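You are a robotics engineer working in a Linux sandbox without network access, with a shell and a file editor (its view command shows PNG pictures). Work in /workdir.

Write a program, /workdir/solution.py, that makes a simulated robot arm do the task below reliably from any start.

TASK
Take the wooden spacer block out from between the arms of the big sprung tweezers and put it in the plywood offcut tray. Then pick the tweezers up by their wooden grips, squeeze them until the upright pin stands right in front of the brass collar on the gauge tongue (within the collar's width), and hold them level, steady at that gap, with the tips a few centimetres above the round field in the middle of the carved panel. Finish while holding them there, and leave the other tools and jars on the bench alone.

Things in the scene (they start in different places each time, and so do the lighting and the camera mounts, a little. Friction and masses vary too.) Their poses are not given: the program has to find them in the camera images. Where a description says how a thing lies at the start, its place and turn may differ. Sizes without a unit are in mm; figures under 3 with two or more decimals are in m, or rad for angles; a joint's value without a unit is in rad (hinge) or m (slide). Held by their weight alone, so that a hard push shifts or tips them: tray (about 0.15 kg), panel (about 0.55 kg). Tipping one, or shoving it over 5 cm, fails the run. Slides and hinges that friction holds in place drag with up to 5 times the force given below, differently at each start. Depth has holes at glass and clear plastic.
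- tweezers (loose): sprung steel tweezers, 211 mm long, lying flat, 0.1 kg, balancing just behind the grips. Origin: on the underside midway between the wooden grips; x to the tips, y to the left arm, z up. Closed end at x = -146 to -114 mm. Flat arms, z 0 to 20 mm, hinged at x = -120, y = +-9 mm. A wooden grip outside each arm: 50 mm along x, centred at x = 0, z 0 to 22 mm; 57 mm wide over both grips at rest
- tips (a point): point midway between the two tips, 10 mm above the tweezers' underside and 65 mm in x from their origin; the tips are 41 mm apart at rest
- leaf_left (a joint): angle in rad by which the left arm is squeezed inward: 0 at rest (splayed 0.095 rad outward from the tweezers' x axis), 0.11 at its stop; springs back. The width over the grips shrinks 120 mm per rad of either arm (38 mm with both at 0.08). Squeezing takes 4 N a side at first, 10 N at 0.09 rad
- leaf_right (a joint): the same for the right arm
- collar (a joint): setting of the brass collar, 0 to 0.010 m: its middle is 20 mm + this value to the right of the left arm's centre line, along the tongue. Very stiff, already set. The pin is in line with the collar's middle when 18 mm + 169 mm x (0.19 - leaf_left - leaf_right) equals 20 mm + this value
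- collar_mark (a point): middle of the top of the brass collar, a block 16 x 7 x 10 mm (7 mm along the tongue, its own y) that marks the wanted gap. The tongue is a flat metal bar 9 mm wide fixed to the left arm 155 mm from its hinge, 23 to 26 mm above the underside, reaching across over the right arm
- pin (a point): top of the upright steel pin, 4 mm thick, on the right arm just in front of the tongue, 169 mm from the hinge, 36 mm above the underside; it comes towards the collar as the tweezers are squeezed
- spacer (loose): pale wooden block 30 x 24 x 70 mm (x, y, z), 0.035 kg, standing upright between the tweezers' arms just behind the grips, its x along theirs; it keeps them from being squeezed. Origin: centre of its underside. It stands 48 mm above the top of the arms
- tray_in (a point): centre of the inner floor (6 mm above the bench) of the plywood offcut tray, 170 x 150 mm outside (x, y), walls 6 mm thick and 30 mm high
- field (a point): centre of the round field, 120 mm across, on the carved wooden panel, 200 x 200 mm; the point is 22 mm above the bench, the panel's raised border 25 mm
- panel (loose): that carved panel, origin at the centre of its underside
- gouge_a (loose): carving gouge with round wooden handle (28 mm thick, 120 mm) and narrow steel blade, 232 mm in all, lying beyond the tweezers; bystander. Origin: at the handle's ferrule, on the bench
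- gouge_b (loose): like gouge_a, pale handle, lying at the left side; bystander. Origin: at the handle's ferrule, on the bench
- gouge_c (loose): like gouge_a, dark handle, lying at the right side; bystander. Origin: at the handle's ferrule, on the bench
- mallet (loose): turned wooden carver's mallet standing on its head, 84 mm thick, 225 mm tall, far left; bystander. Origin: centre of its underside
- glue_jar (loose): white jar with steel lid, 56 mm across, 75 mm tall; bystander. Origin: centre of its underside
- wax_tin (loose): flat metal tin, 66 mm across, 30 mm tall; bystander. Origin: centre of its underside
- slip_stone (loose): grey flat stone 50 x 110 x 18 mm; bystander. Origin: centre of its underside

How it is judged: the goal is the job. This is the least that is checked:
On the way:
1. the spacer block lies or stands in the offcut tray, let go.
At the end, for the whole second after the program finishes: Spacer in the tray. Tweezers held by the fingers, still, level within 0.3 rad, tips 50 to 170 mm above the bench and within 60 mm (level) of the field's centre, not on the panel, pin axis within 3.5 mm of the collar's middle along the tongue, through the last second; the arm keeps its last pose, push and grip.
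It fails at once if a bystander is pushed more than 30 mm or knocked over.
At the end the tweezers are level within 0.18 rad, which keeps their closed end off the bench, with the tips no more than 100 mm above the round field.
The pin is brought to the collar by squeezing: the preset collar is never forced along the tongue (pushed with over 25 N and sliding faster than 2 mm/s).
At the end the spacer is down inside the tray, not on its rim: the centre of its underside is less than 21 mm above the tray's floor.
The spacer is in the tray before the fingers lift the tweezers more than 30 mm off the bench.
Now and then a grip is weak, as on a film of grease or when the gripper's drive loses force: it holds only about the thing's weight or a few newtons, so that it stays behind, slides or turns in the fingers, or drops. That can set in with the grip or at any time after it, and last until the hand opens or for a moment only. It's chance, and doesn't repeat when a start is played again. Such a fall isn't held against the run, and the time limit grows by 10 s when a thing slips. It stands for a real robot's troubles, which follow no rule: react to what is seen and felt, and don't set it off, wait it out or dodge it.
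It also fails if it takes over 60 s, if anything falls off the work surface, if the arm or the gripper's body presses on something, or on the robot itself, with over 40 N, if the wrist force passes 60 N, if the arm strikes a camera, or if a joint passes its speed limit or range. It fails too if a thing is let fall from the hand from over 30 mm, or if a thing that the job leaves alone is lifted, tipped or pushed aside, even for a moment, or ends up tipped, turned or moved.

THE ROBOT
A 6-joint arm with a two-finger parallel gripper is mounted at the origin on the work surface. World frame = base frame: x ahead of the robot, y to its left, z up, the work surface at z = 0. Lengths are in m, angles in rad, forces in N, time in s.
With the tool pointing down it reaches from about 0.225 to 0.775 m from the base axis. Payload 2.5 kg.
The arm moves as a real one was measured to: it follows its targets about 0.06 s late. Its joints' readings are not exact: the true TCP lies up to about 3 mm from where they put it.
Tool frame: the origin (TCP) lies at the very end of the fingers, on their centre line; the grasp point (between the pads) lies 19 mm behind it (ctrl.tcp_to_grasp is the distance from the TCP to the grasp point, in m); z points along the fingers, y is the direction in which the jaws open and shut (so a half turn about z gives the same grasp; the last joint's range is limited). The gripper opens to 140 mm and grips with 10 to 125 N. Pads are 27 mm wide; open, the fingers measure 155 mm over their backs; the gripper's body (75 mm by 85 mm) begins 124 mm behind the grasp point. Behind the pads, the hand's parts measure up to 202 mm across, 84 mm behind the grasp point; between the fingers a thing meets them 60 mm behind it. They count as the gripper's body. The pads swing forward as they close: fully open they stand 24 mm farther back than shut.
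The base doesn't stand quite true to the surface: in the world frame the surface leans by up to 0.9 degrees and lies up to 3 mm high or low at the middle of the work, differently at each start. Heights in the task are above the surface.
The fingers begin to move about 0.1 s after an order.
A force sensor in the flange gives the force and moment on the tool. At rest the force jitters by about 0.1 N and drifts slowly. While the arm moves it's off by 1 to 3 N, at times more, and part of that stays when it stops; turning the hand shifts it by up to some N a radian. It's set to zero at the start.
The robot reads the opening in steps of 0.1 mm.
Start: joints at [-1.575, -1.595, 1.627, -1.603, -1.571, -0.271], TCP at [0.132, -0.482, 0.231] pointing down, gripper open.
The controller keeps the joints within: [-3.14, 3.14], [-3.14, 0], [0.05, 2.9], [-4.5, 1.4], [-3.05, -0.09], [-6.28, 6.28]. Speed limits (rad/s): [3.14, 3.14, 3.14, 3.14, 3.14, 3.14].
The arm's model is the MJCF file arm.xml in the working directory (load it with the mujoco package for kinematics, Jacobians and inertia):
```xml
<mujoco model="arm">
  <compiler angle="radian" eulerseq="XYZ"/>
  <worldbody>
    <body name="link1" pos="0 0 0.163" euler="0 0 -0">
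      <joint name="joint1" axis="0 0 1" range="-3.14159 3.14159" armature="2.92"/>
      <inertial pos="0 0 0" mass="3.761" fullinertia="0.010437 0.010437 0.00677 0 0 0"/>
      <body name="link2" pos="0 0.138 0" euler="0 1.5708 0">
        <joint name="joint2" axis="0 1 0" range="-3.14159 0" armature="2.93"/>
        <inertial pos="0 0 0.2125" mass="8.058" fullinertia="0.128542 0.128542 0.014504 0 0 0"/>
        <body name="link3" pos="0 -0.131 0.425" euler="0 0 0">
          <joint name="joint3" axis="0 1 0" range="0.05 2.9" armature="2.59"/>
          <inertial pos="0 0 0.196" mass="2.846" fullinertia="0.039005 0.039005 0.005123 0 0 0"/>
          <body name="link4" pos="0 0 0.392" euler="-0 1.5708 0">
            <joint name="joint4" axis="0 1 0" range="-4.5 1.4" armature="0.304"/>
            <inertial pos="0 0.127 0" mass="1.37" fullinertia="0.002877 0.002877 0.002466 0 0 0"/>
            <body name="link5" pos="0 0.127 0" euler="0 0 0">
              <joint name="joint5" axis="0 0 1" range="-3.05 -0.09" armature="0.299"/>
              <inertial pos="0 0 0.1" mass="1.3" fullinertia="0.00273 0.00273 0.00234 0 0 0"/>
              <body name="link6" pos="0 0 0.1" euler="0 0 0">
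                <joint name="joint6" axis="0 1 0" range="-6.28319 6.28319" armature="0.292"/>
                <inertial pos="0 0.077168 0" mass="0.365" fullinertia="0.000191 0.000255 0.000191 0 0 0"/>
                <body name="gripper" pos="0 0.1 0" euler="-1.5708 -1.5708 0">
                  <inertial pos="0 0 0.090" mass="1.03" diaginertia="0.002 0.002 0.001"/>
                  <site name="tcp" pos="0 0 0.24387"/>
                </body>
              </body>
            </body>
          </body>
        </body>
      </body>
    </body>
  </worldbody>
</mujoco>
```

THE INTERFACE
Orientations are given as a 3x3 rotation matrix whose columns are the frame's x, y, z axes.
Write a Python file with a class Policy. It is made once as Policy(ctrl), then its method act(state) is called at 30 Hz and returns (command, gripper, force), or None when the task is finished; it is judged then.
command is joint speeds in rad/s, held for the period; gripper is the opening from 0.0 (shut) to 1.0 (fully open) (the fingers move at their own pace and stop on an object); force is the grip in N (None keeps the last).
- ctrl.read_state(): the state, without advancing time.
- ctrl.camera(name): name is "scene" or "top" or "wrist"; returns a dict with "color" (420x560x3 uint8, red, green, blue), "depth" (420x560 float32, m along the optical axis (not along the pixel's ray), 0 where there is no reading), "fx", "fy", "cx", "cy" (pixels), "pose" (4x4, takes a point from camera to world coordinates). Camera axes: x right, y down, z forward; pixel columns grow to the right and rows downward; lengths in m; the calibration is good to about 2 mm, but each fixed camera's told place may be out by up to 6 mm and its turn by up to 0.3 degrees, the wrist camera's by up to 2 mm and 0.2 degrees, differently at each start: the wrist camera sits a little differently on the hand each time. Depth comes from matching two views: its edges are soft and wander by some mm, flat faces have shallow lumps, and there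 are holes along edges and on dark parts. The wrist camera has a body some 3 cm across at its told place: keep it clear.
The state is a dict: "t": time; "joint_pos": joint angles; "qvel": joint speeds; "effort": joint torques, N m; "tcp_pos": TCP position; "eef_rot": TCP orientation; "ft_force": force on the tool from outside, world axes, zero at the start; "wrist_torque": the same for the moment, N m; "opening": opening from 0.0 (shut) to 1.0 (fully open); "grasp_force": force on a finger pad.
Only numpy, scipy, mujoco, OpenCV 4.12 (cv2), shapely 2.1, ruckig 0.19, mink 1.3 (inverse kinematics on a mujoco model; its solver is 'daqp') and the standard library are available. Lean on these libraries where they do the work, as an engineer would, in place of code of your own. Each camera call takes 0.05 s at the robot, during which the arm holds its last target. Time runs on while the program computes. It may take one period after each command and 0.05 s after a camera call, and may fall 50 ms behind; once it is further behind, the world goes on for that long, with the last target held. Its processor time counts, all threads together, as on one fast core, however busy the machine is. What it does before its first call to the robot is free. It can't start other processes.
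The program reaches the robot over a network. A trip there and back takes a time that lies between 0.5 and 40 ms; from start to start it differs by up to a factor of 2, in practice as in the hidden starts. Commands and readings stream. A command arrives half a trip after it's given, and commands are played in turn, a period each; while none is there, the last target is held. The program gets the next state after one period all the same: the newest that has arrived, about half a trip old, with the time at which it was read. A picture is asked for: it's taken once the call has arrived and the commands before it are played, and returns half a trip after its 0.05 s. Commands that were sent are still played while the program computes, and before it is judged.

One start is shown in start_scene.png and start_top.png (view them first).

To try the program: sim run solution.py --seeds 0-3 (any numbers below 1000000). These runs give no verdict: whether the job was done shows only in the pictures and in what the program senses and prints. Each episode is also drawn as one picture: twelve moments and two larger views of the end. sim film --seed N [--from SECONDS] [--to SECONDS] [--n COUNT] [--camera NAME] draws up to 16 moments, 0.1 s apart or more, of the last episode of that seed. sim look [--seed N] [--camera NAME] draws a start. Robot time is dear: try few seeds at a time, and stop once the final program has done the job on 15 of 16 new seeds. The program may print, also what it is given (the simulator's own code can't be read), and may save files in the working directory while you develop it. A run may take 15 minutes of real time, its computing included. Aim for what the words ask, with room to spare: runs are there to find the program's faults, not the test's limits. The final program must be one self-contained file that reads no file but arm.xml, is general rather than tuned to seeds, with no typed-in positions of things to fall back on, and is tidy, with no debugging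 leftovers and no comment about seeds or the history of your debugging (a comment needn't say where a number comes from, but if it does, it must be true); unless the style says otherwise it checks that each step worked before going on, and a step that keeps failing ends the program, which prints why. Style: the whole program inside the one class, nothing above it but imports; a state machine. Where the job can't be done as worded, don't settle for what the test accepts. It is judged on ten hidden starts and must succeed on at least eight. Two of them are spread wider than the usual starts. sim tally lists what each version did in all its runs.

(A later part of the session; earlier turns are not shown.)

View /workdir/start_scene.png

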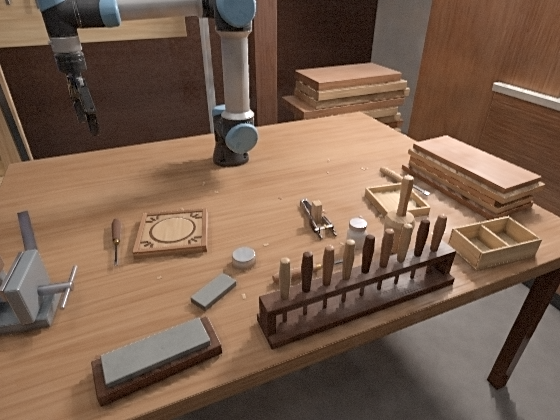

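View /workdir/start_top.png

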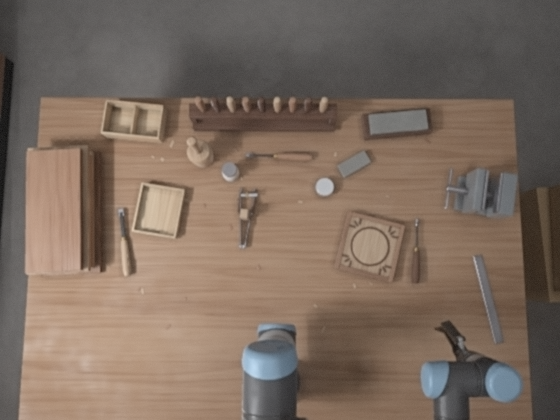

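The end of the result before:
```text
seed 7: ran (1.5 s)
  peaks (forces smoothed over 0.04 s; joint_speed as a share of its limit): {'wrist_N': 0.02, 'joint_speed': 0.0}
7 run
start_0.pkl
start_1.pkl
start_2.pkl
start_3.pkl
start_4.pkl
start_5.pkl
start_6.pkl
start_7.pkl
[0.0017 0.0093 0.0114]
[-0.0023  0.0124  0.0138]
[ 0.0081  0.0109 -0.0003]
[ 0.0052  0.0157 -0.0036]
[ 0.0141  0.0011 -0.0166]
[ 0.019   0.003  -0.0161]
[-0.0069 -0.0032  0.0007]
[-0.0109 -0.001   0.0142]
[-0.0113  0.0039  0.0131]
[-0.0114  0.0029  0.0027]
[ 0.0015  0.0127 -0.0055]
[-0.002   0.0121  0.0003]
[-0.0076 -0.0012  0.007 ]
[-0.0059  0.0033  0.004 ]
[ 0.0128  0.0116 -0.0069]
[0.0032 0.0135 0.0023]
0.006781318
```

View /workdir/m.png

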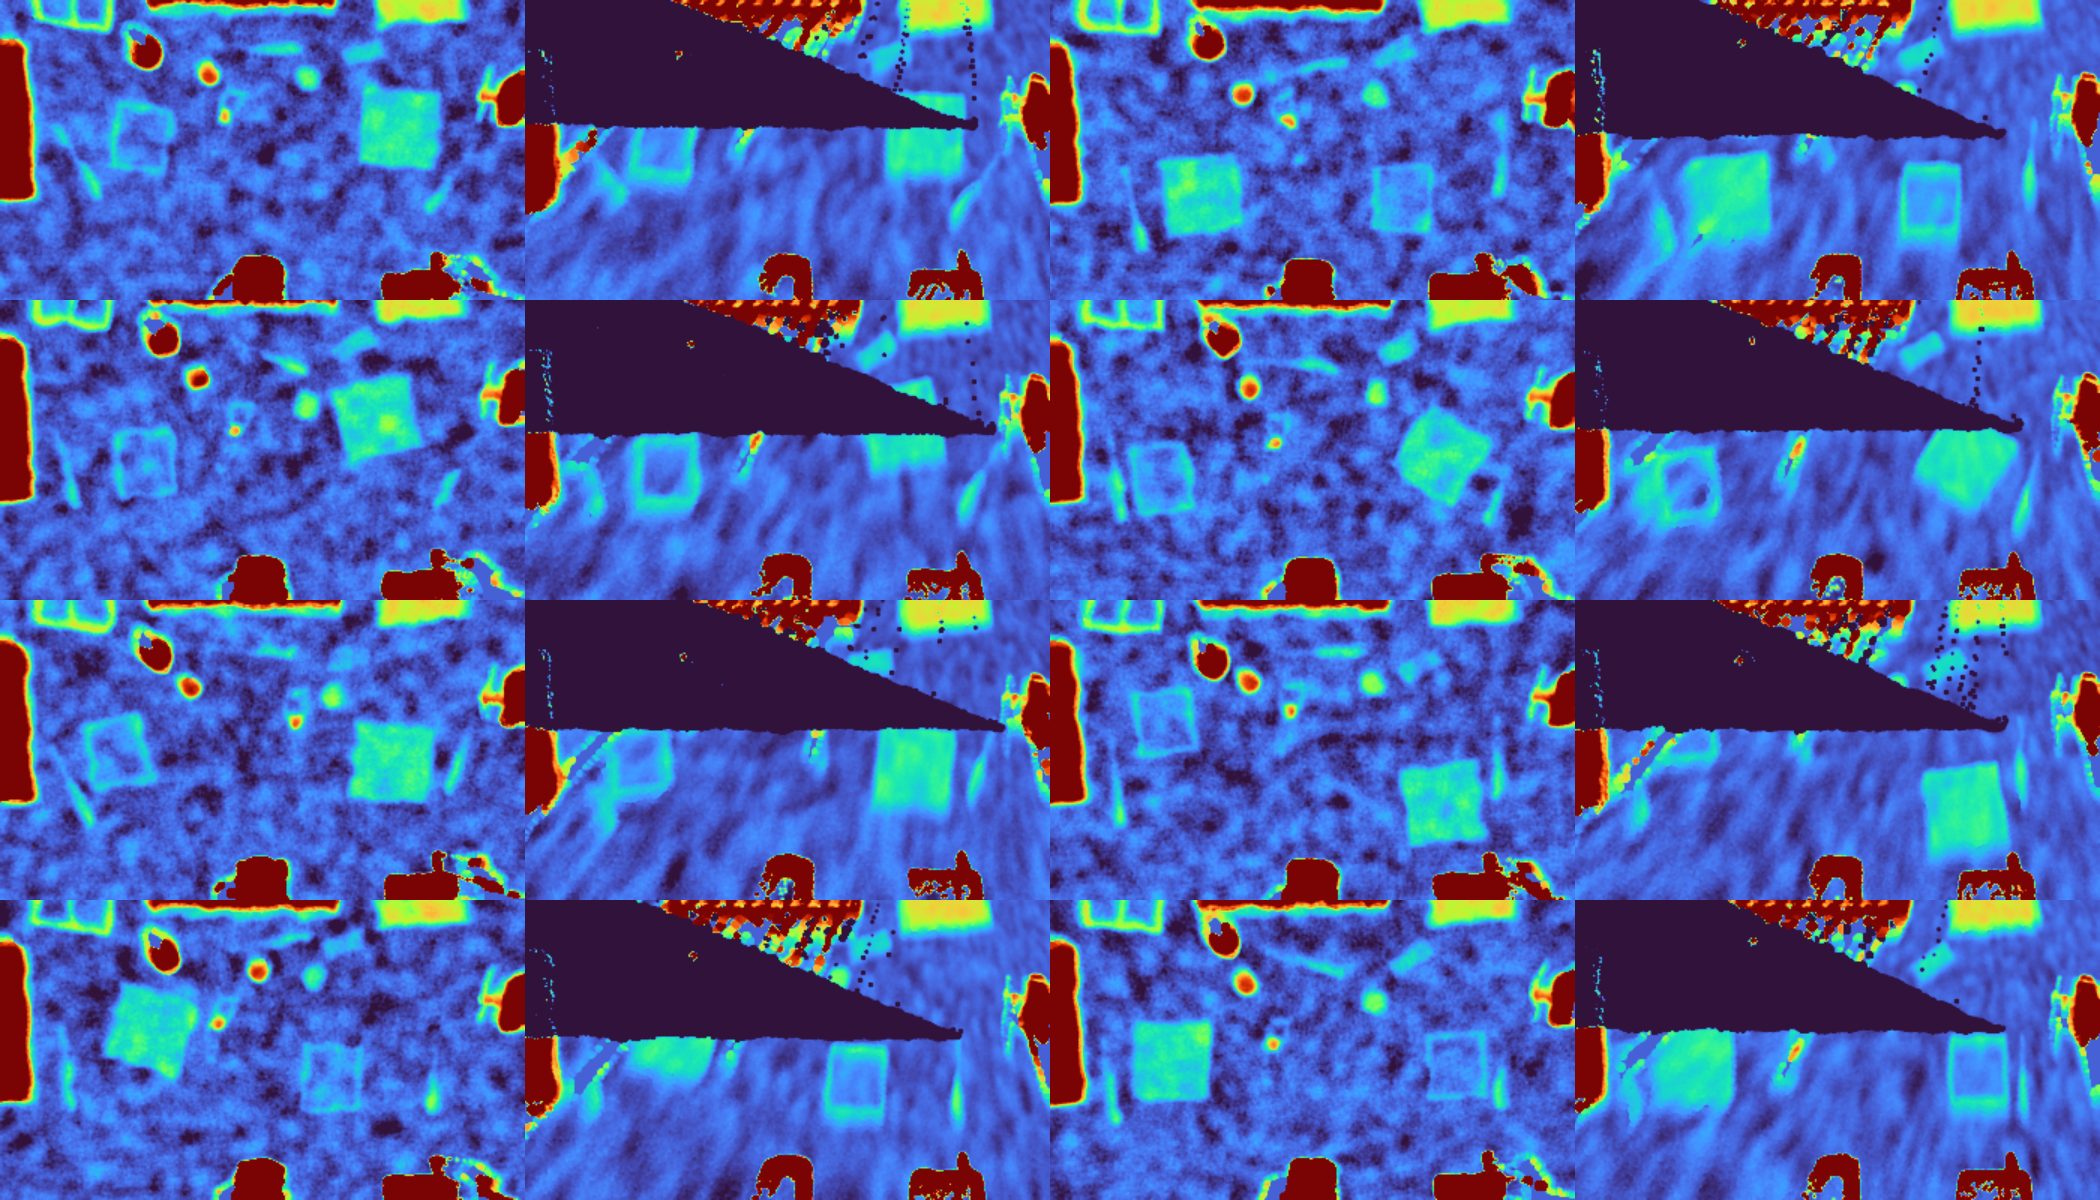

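```bash
cd /workdir; cat > dev/explore.py <<'E'
import numpy as np, cv2, mujoco, mink, ruckig, pickle, os
class Policy:
    DT=1/30
    def __init__(s, ctrl):
        s.c=ctrl
        s.model=mujoco.MjModel.from_xml_path('arm.xml')
        s.cfg=mink.Configuration(s.model)
        s.task=mink.FrameTask('tcp','site',1.,.3)
        s.gen=None; s.w=.14; s.f=20; s.log=[]; s.pics={}
    def act(s,st):
        s.st=st
        if s.gen is None:
            s.q=st['joint_pos'].copy(); s.cfg.update(s.q)
            R=st['eef_rot']; s.pose=np.r_[st['tcp_pos'],np.arctan2(R[1,0],R[0,0])]
            s.gen=s.main()
        s.log.append(dict(st,qt=s.q.copy(),w=s.w))
        try: v=next(s.gen)
        except StopIteration:
            k=len([f for f in os.listdir('/workdir/data') if f[:2]=='ex'])
            pickle.dump((s.log,s.pics),open(f'/workdir/data/ex_{k}.pkl','wb')); return None
        return v,s.w/.14,s.f
    def step(s,p):
        c,n=np.cos(p[3]),np.sin(p[3]); R=np.array([[c,n,0],[n,-c,0],[0,0,-1.]])
        s.task.set_target(mink.SE3.from_rotation_and_translation(mink.SO3.from_matrix(R),p[:3]))
        for _ in range(2): s.cfg.integrate_inplace(mink.solve_ik(s.cfg,[s.task],1.,'daqp',1e-8),1.)
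        v=(s.cfg.q-s.q)/s.DT; s.q=s.cfg.q.copy(); s.pose=np.array(p); return v
    def move(s,g,v=.5):
        otg=ruckig.Ruckig(4); i=ruckig.InputParameter(4); tr=ruckig.Trajectory(4)
        i.current_position=list(s.pose); i.target_position=list(g); i.max_velocity=[v]*3+[1.5]; i.max_acceleration=[1.5]*3+[5]; i.max_jerk=[10]*3+[30]
        i.synchronization=ruckig.Synchronization.Phase
        otg.calculate(i,tr)
        for k in range(1,int(tr.duration/s.DT)+2): yield s.step(np.array(tr.at_time(min(k*s.DT,tr.duration))[0]))
    def wait(s,t):
        for _ in range(int(t*30)): yield np.zeros(6)
    def snap(s,n):
        yield from s.wait(.3)
        s.pics[n]=dict(s.c.camera('wrist'),st=s.st)
    def main(s):
        s.pics['top']=[s.c.camera('top') for _ in range(4)]
        X,Y,A=TW
        a=np.array([np.cos(A),np.sin(A)]); sp=np.array([X,Y])
        yield from s.move([.5,-.3,.28,0]); yield from s.snap('panel')
        yield from s.move([X,Y,.28,0]); yield from s.snap('high')
        yield from s.move([X,Y,.12,A]); yield from s.snap('mid')
        c=s.pics['mid']; d=c['depth']; v,u=np.indices(d.shape)
        p=np.stack([(u-c['cx'])/c['fx']*d,(v-c['cy'])/c['fy']*d,d],-1)@c['pose'][:3,:3].T+c['pose'][:3,3]
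        p=p[d>0]; r=np.hypot(*(p[:,:2]-sp).T); z0=np.median(p[(r<.12)&(p[:,2]<.03),2])
        t=p[(r<.04)&(p[:,2]>z0+.06)&(p[:,2]<z0+.08)]; sp=t[:,:2].mean(0); print(sp,z0,t[:,2].mean())
        s.w=.06
        yield from s.move([*sp,.12,A]); yield from s.move([*sp,z0+.04,A],.2); yield from s.snap('pre')
        s.w=0; yield from s.wait(1); yield from s.snap('got')
        yield from s.move([*sp,z0+.10,A],.2); yield from s.snap('up')
        yield from s.move([*TR,z0+.10,A]); yield from s.snap('tray')
        yield from s.move([*TR,z0+.052,A],.1); s.w=.075; yield from s.wait(.7)
        yield from s.move([*TR,z0+.12,A]); yield from s.snap('tray2')
        g=sp+a*.032
        yield from s.move([*g,z0+.12,A]); yield from s.snap('tw1')
        yield from s.move([*g,z0+.05,A]); yield from s.snap('tw2')
        yield from s.move([*g,z0+.002,A],.1); yield from s.snap('tw3')
        for w in (.055,.05,.045,.04):
            s.w=w; yield from s.wait(.3); yield from s.snap(f'sq{w}')
        yield from s.move([*g,z0+.06,A],.1); yield from s.snap('lift')
        for w in (.038,.036,.034,.038,.042):
            s.w=w; yield from s.wait(.3); yield from s.snap(f'air{w}')
E
python -c "
from dev.util import *
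d=pickle.load(open('data/start_0.pkl','rb'))['top']
def un(u,v,z):
    r=d['pose'][:3,:3]@[(u-d['cx'])/d['fx'],(v-d['cy'])/d['fy'],1]; o=d['pose'][:3,3]; return o+r*(z-o[2])/r[2]
a=un(242,234,.025);b=un(260,180,.025);print(un(251,202,.08),np.arctan2(*(b-a)[1::-1]),un(185,221,.02))
"
```

```text
[0.58301207 0.0900346  0.08      ] -0.31668262575796163 [0.52875698 0.32059625 0.02      ]
```

```bash
cd /workdir; cat >> dev/explore.py <<'E'
TW=(.583,.09,-.317); TR=(.529,.32)
E
sim run dev/explore.py --seeds 0; python -c "
from dev.util import *
log,P=pickle.load(open('data/ex_0.pkl','rb'))
for n,c in P.items():
    if n!='top': s=c['st']; print(n,round(s['t'],2),s['tcp_pos'].round(4),round(s['opening']*140,1),round(s['grasp_force'],1),s['ft_force'].round(1),s['wrist_torque'].round(3))
print(np.abs(log[-1]['qt']-log[-1]['joint_pos']).max())
ns=['panel','high','mid','tray2','tw1','tw2']
r=[np.hstack([P[n]['color'][...,::-1],hm(P[n],0,.09)]) for n in ns]
cv2.imwrite('m.png',np.hstack([np.vstack(r[:3]),np.vstack(r[3:])]))
"
```

View /workdir/m.png

```text
seed 0: ran (23.63 s)
  peaks (forces smoothed over 0.04 s; joint_speed as a share of its limit): {'wrist_N': 14.06, 'joint_speed': 0.31}
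  printed:
    [0.58247342 0.09249462] 0.0017000127594081205 0.07034672315632441
seed 0 drawn, picture: /workdir/pics/film_9_0.png
1 run
panel 1.87 [ 0.5  -0.3   0.28] 140.1 0.0 [-10.   -4.8  -0.2] [-0.168  0.344  0.074]
high 3.48 [0.583 0.09  0.28 ] 140.1 0.0 [-10.1  -5.1   0.1] [-0.17   0.367  0.075]
mid 4.67 [0.583 0.09  0.12 ] 140.1 0.0 [-8.5 -2.9 -0.3] [-0.079  0.305  0.044]
pre 5.92 [0.5825 0.0925 0.0417] 60.0 0.0 [-8.1 -2.3  0.1] [-0.08   0.302  0.06 ]
got 7.28 [0.5826 0.0925 0.0418] 23.3 19.8 [-8.1 -2.2  0.7] [-0.064  0.243  0.048]
up 8.22 [0.5825 0.0925 0.1017] 23.3 19.7 [-8.  -2.6 -0.4] [-0.091  0.282  0.044]
tray 9.54 [0.529  0.32   0.1017] 23.3 19.7 [-8.2 -2.6 -0.5] [-0.102  0.291  0.055]
tray2 11.93 [0.529  0.32   0.1217] 75.0 0.0 [-8.5 -2.6 -0. ] [-0.093  0.294  0.057]
tw1 13.24 [0.6129 0.0825 0.1217] 75.0 0.0 [-8.2 -2.5  0.1] [-0.078  0.296  0.045]
tw2 14.22 [0.6129 0.0825 0.0517] 75.0 0.0 [-8.5 -2.   0.1] [-0.073  0.304  0.06 ]
tw3 15.28 [0.6129 0.0825 0.0037] 75.0 0.0 [-8.4 -2.6  0.2] [-0.081  0.306  0.06 ]
sq0.055 15.93 [0.6132 0.0825 0.004 ] 55.2 4.6 [-8.2 -2.6  2.8] [-0.069  0.201  0.043]
sq0.05 16.57 [0.6135 0.0824 0.0044] 50.3 6.3 [-8.7 -2.9  6.9] [-0.274  0.259  0.041]
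sq0.045 17.23 [0.6138 0.0824 0.0048] 45.4 8.0 [-8.4 -3.  10.3] [-0.22   0.224  0.044]
sq0.04 17.88 [0.614  0.0823 0.0051] 40.5 10.1 [-8.8 -3.7 13.4] [-0.413  0.39  -0.   ]
lift 19.03 [0.6128 0.0825 0.0616] 40.3 8.4 [-8.3 -2.8 -1.6] [-0.093  0.276  0.05 ]
air0.038 21.63 [0.6128 0.0825 0.0616] 38.1 9.8 [-8.1 -2.7 -1.4] [-0.076  0.278  0.05 ]
air0.036 20.33 [0.6128 0.0825 0.0616] 36.4 11.0 [-8.2 -2.5 -1.2] [-0.088  0.27   0.054]
air0.034 20.98 [0.6128 0.0825 0.0616] 34.4 11.6 [-8.2 -2.8 -1. ] [-0.096  0.275  0.034]
air0.042 22.28 [0.6128 0.0825 0.0616] 42.0 7.4 [-8.  -2.5 -1.3] [-0.085  0.277  0.058]
9.706189707658908e-05
```

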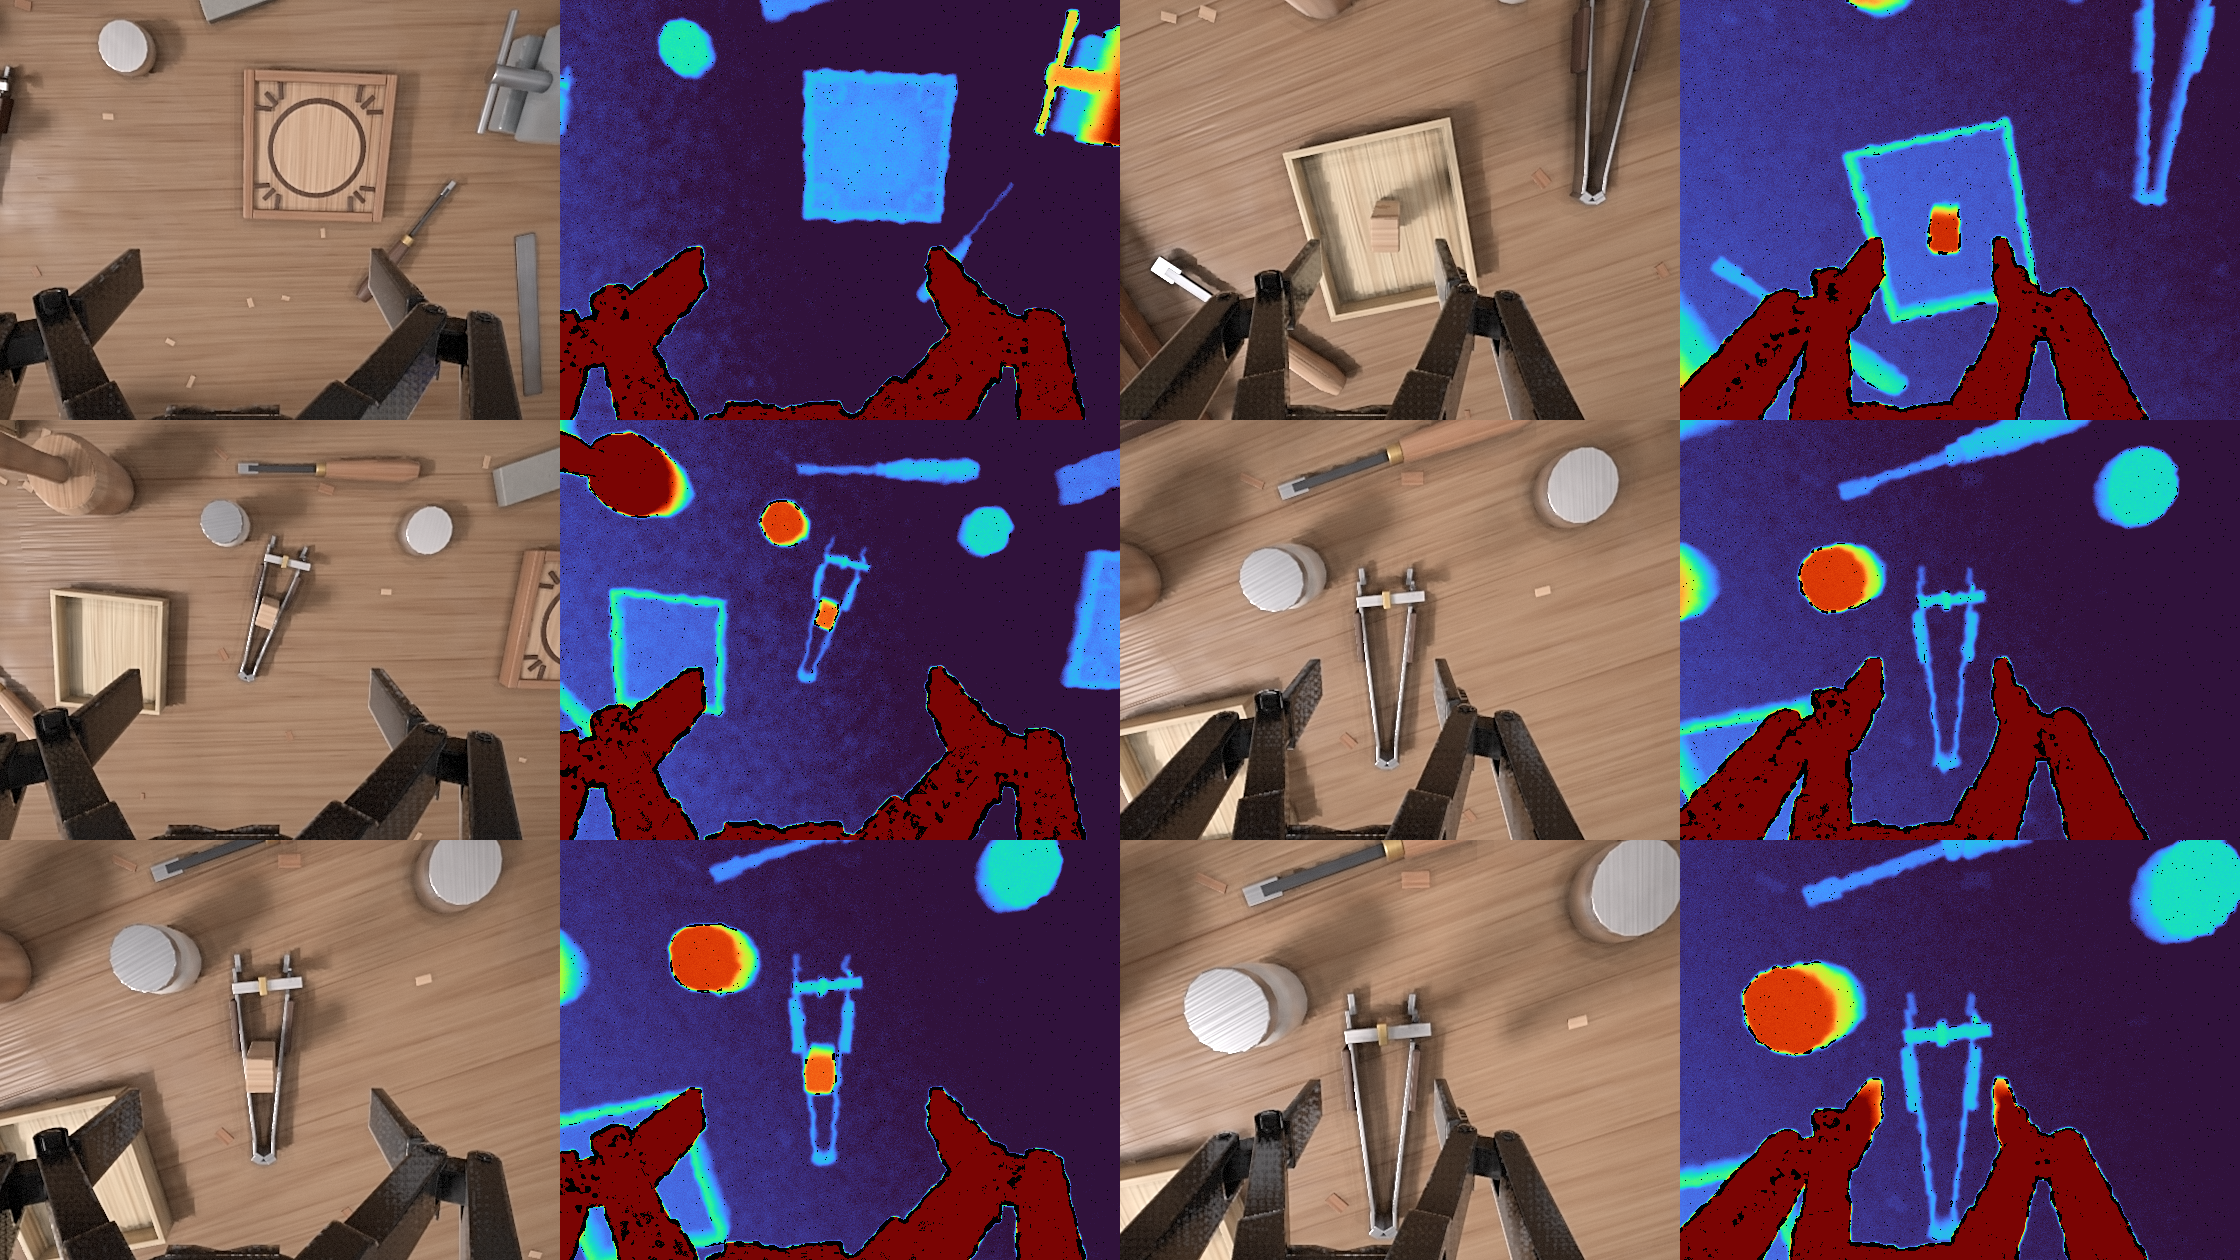

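```bash
cd /workdir; python -c "
from dev.util import *
log,P=pickle.load(open('data/ex_0.pkl','rb'))
ns=['tw3','sq0.045','lift','air0.036']
cr=lambda a: cv2.resize(a[80:280,180:340],None,fx=3.2,fy=3.2,interpolation=cv2.INTER_CUBIC)
r=[np.vstack([cr(P[n]['color'][...,::-1]),cr(hm(P[n],P[n]['st']['tcp_pos'][2]-.01,P[n]['st']['tcp_pos'][2]+.045))]) for n in ns]
cv2.imwrite('m.png',np.hstack(r))
cv2.imwrite('m2.png',np.hstack([P[n]['color'][...,::-1] for n in ('got','up','lift')]))
"
```

View /workdir/m.png

View /workdir/m2.png

View /workdir/pics/film_9_0.png

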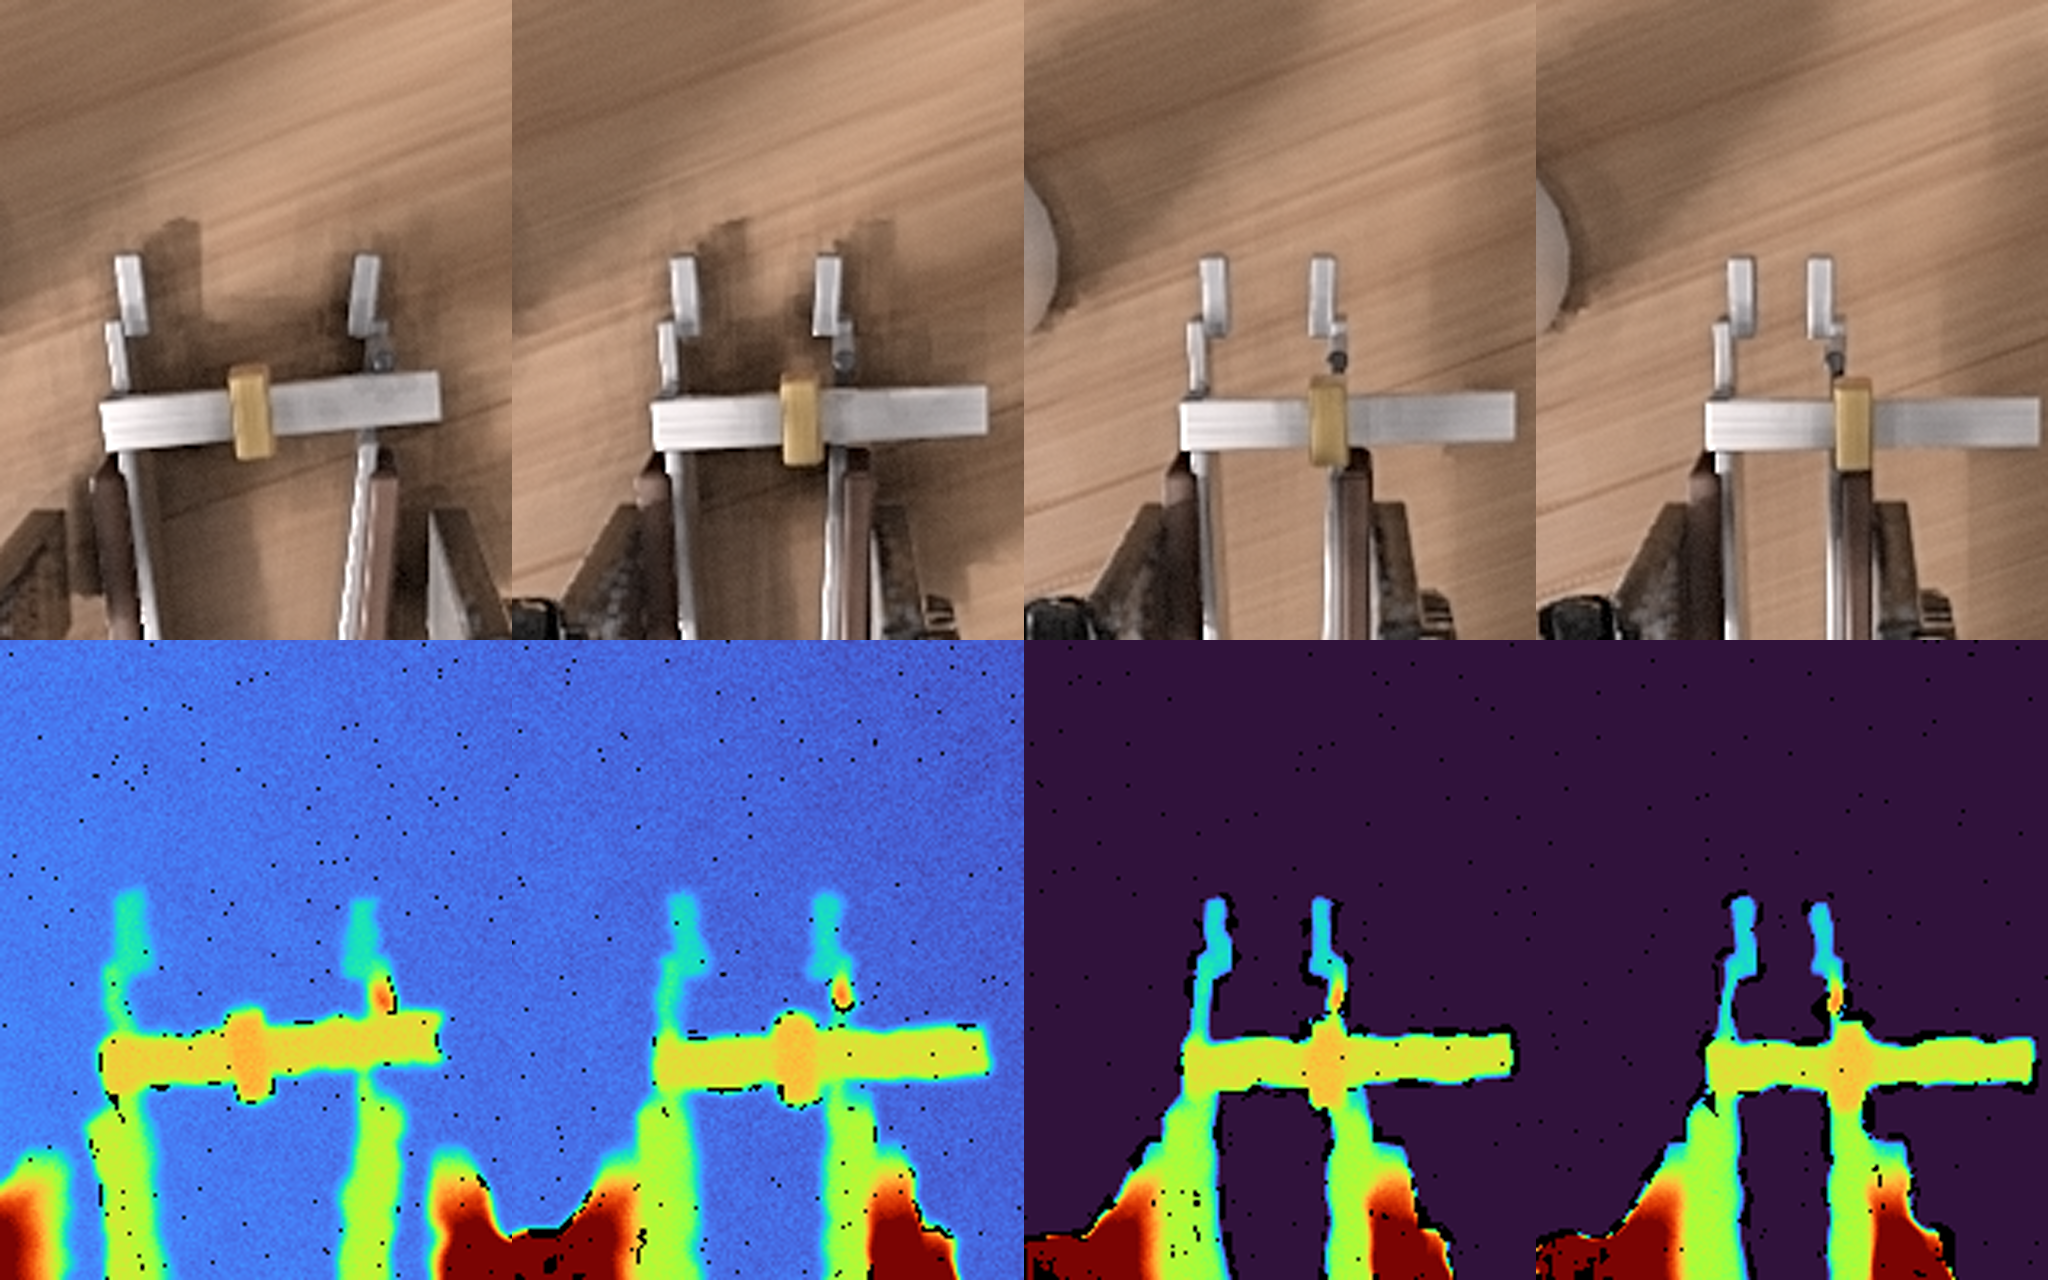

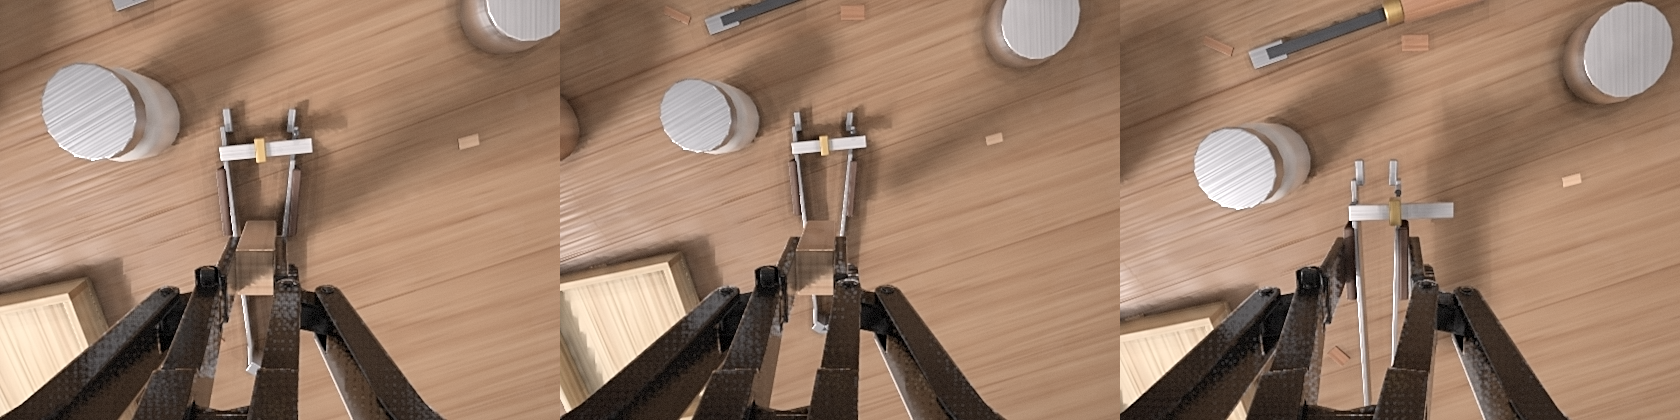

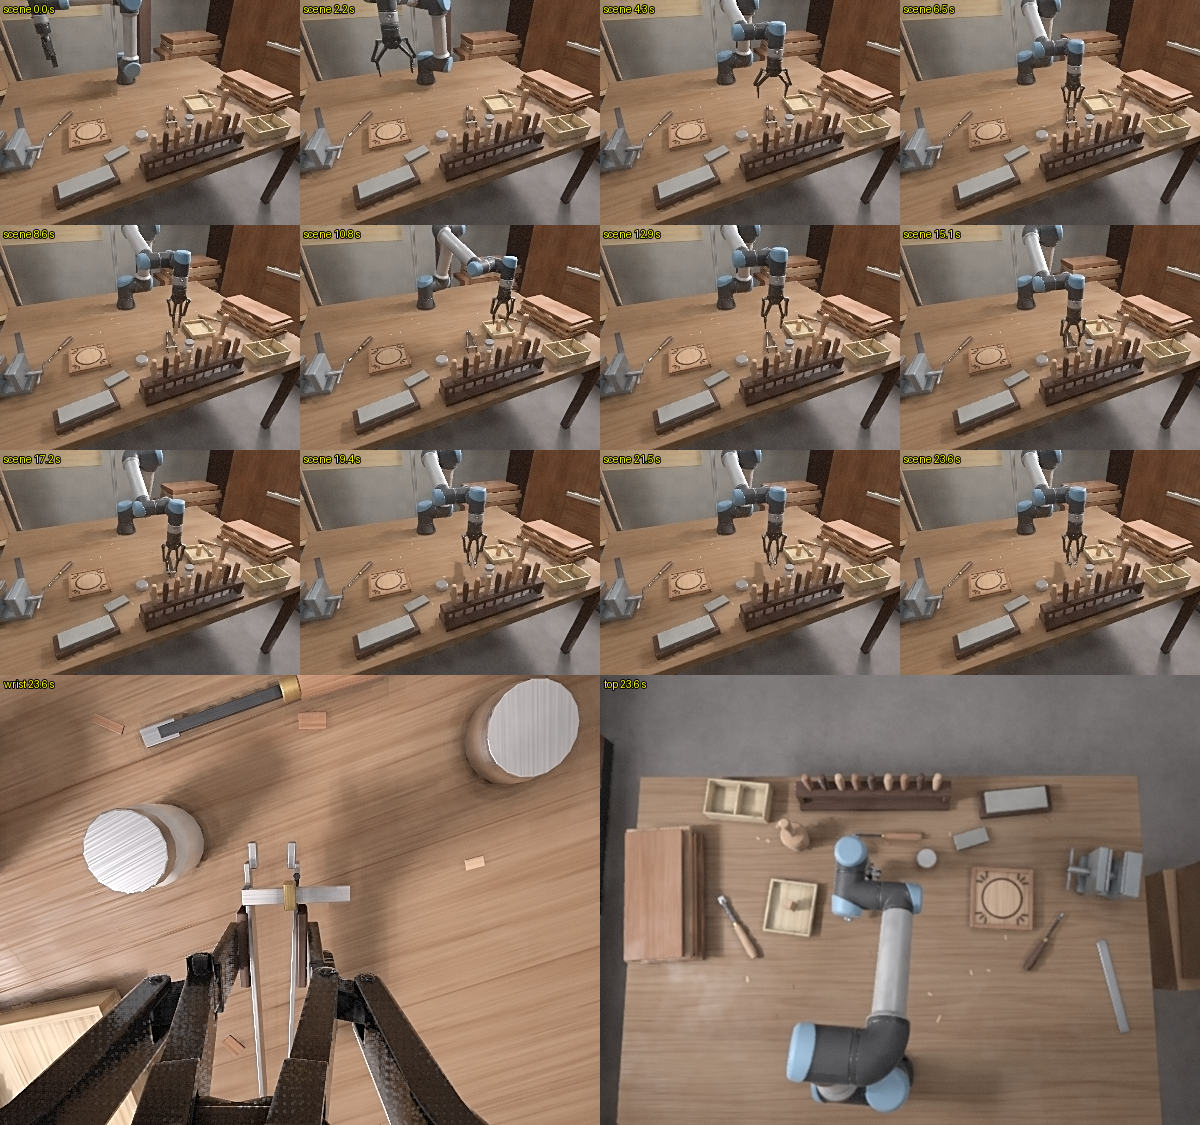

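```bash
cd /workdir; cat > dev/geo.py <<'E'
from dev.util import *
log,P=pickle.load(open('data/ex_0.pkl','rb'))
def tool(c):
    p,ok=cloud(c); s=c['st']; t=(p-s['tcp_pos'])@s['eef_rot']; t[...,1:]*=-1; return t[ok]*1000,c['color'][ok]
def draw(t,col,a,b,ra,rb,k=4):
    im=np.zeros(((rb[1]-rb[0])*k,(ra[1]-ra[0])*k,3),np.uint8)
    for g in range(-200,200,10):
        cc=(70,70,70) if g%50 else (140,140,140)
        if ra[0]<=g<ra[1]: im[:,(g-ra[0])*k]=cc
        if rb[0]<g<=rb[1]: im[(rb[1]-g)*k]=cc
    for p,c in zip(t,col):
        cv2.circle(im,(int((p[a]-ra[0])*k),int((rb[1]-p[b])*k)),1,tuple(int(x) for x in c[::-1]),-1)
    return im
r=[]
t,c=tool(P['tw2']); m=(t[:,2]>-50+13)&(t[:,2]<-5); r.append(draw(t[m],c[m],0,1,(-160,100),(-50,50),6))
m=(abs(t[:,1])<34); r.append(draw(t[m],c[m],0,2,(-160,100),(-55,-5),6))
t,c=tool(P['air0.038']); m=(abs(t[:,1])<19); r.append(draw(t[m],c[m],0,2,(-160,100),(-10,60),6))
cv2.imwrite('m.png',np.vstack(r))
r=[]
for n in ('mid','tw2','up'):
    t,c=tool(P[n]); m=t[:,2]>-35; r.append(np.hstack([draw(t[m],c[m],1,2,(-110,110),(-35,170),2),draw(t[m],c[m],0,2,(-60,60),(-35,170),2)]))
cv2.imwrite('m2.png',np.hstack(r))
E
python -m dev.geo
```

View /workdir/m.png

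View /workdir/m2.png

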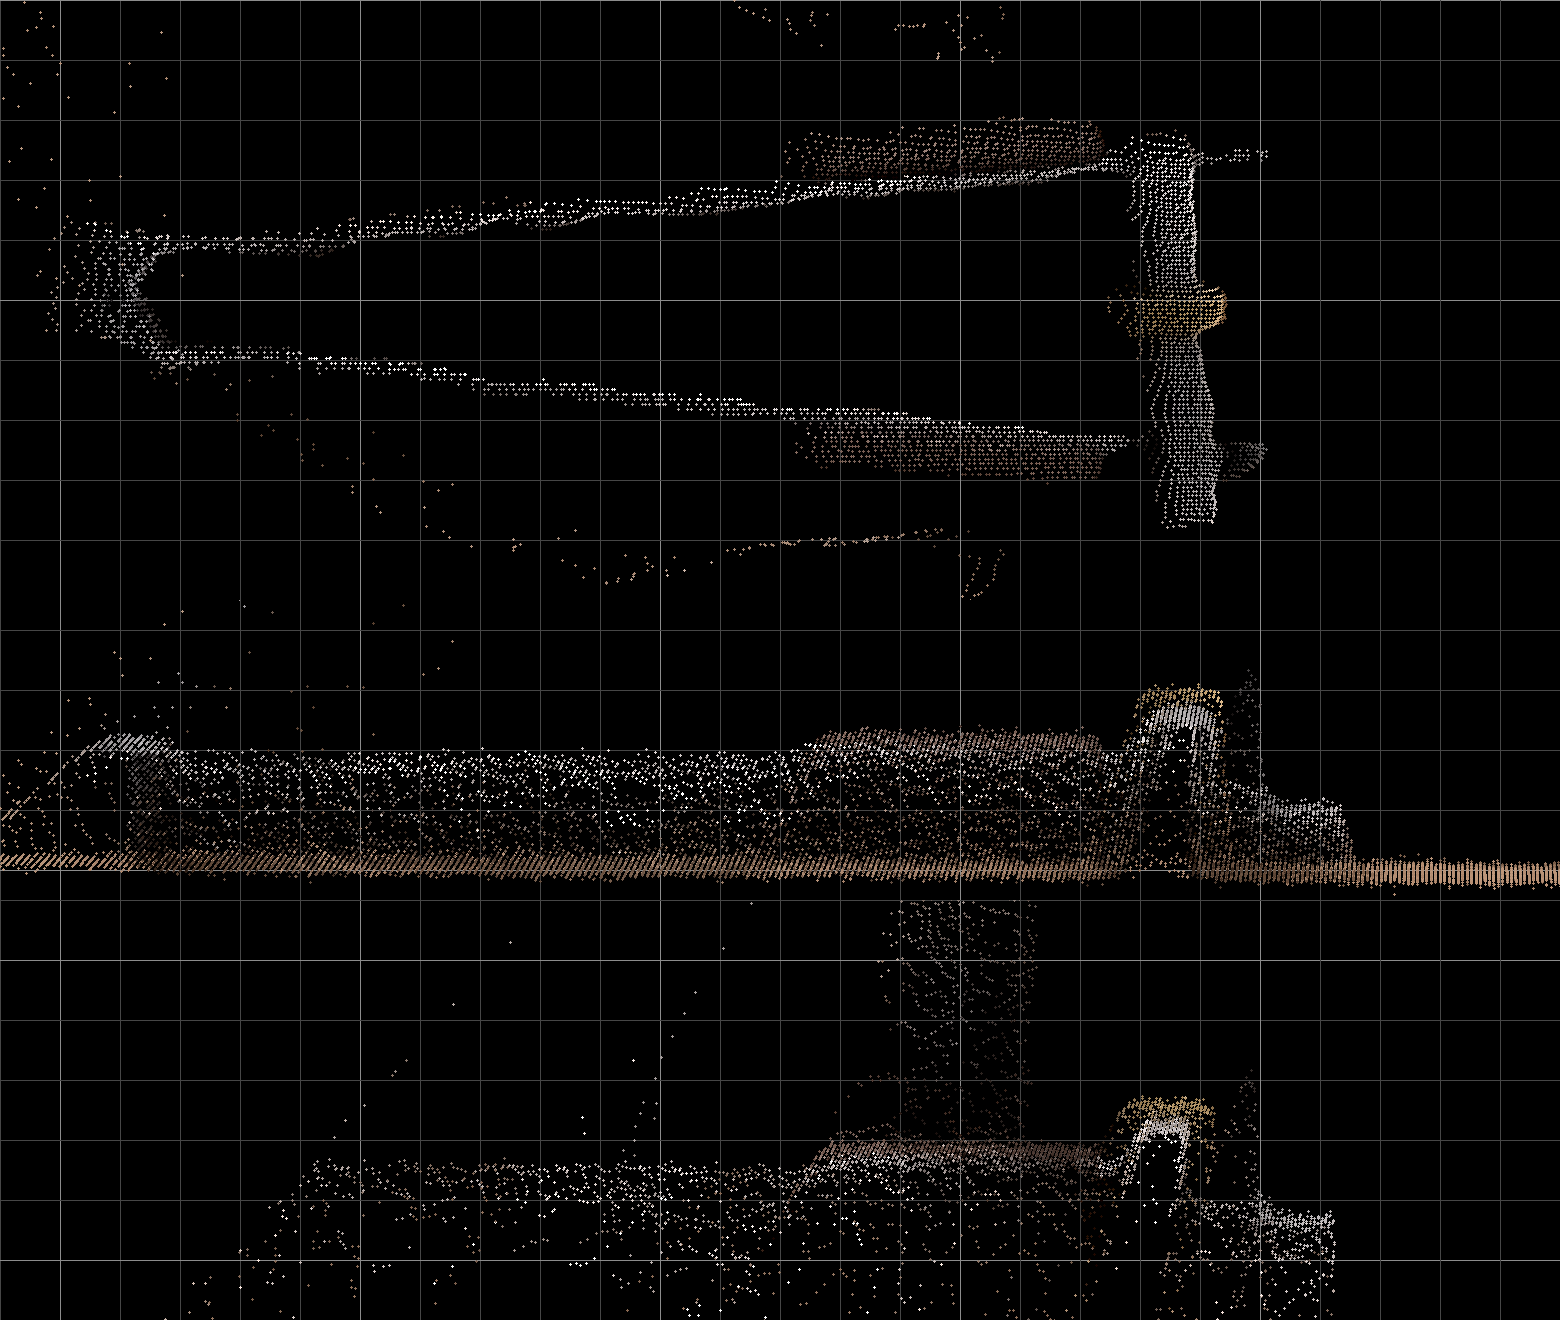

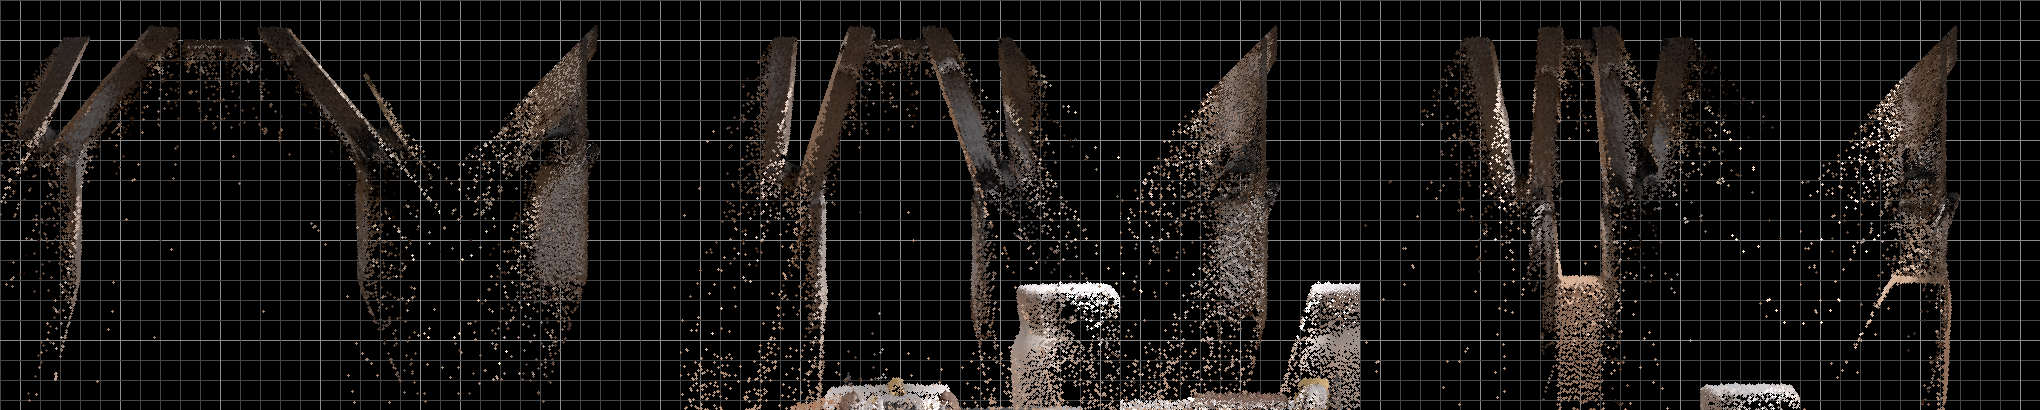

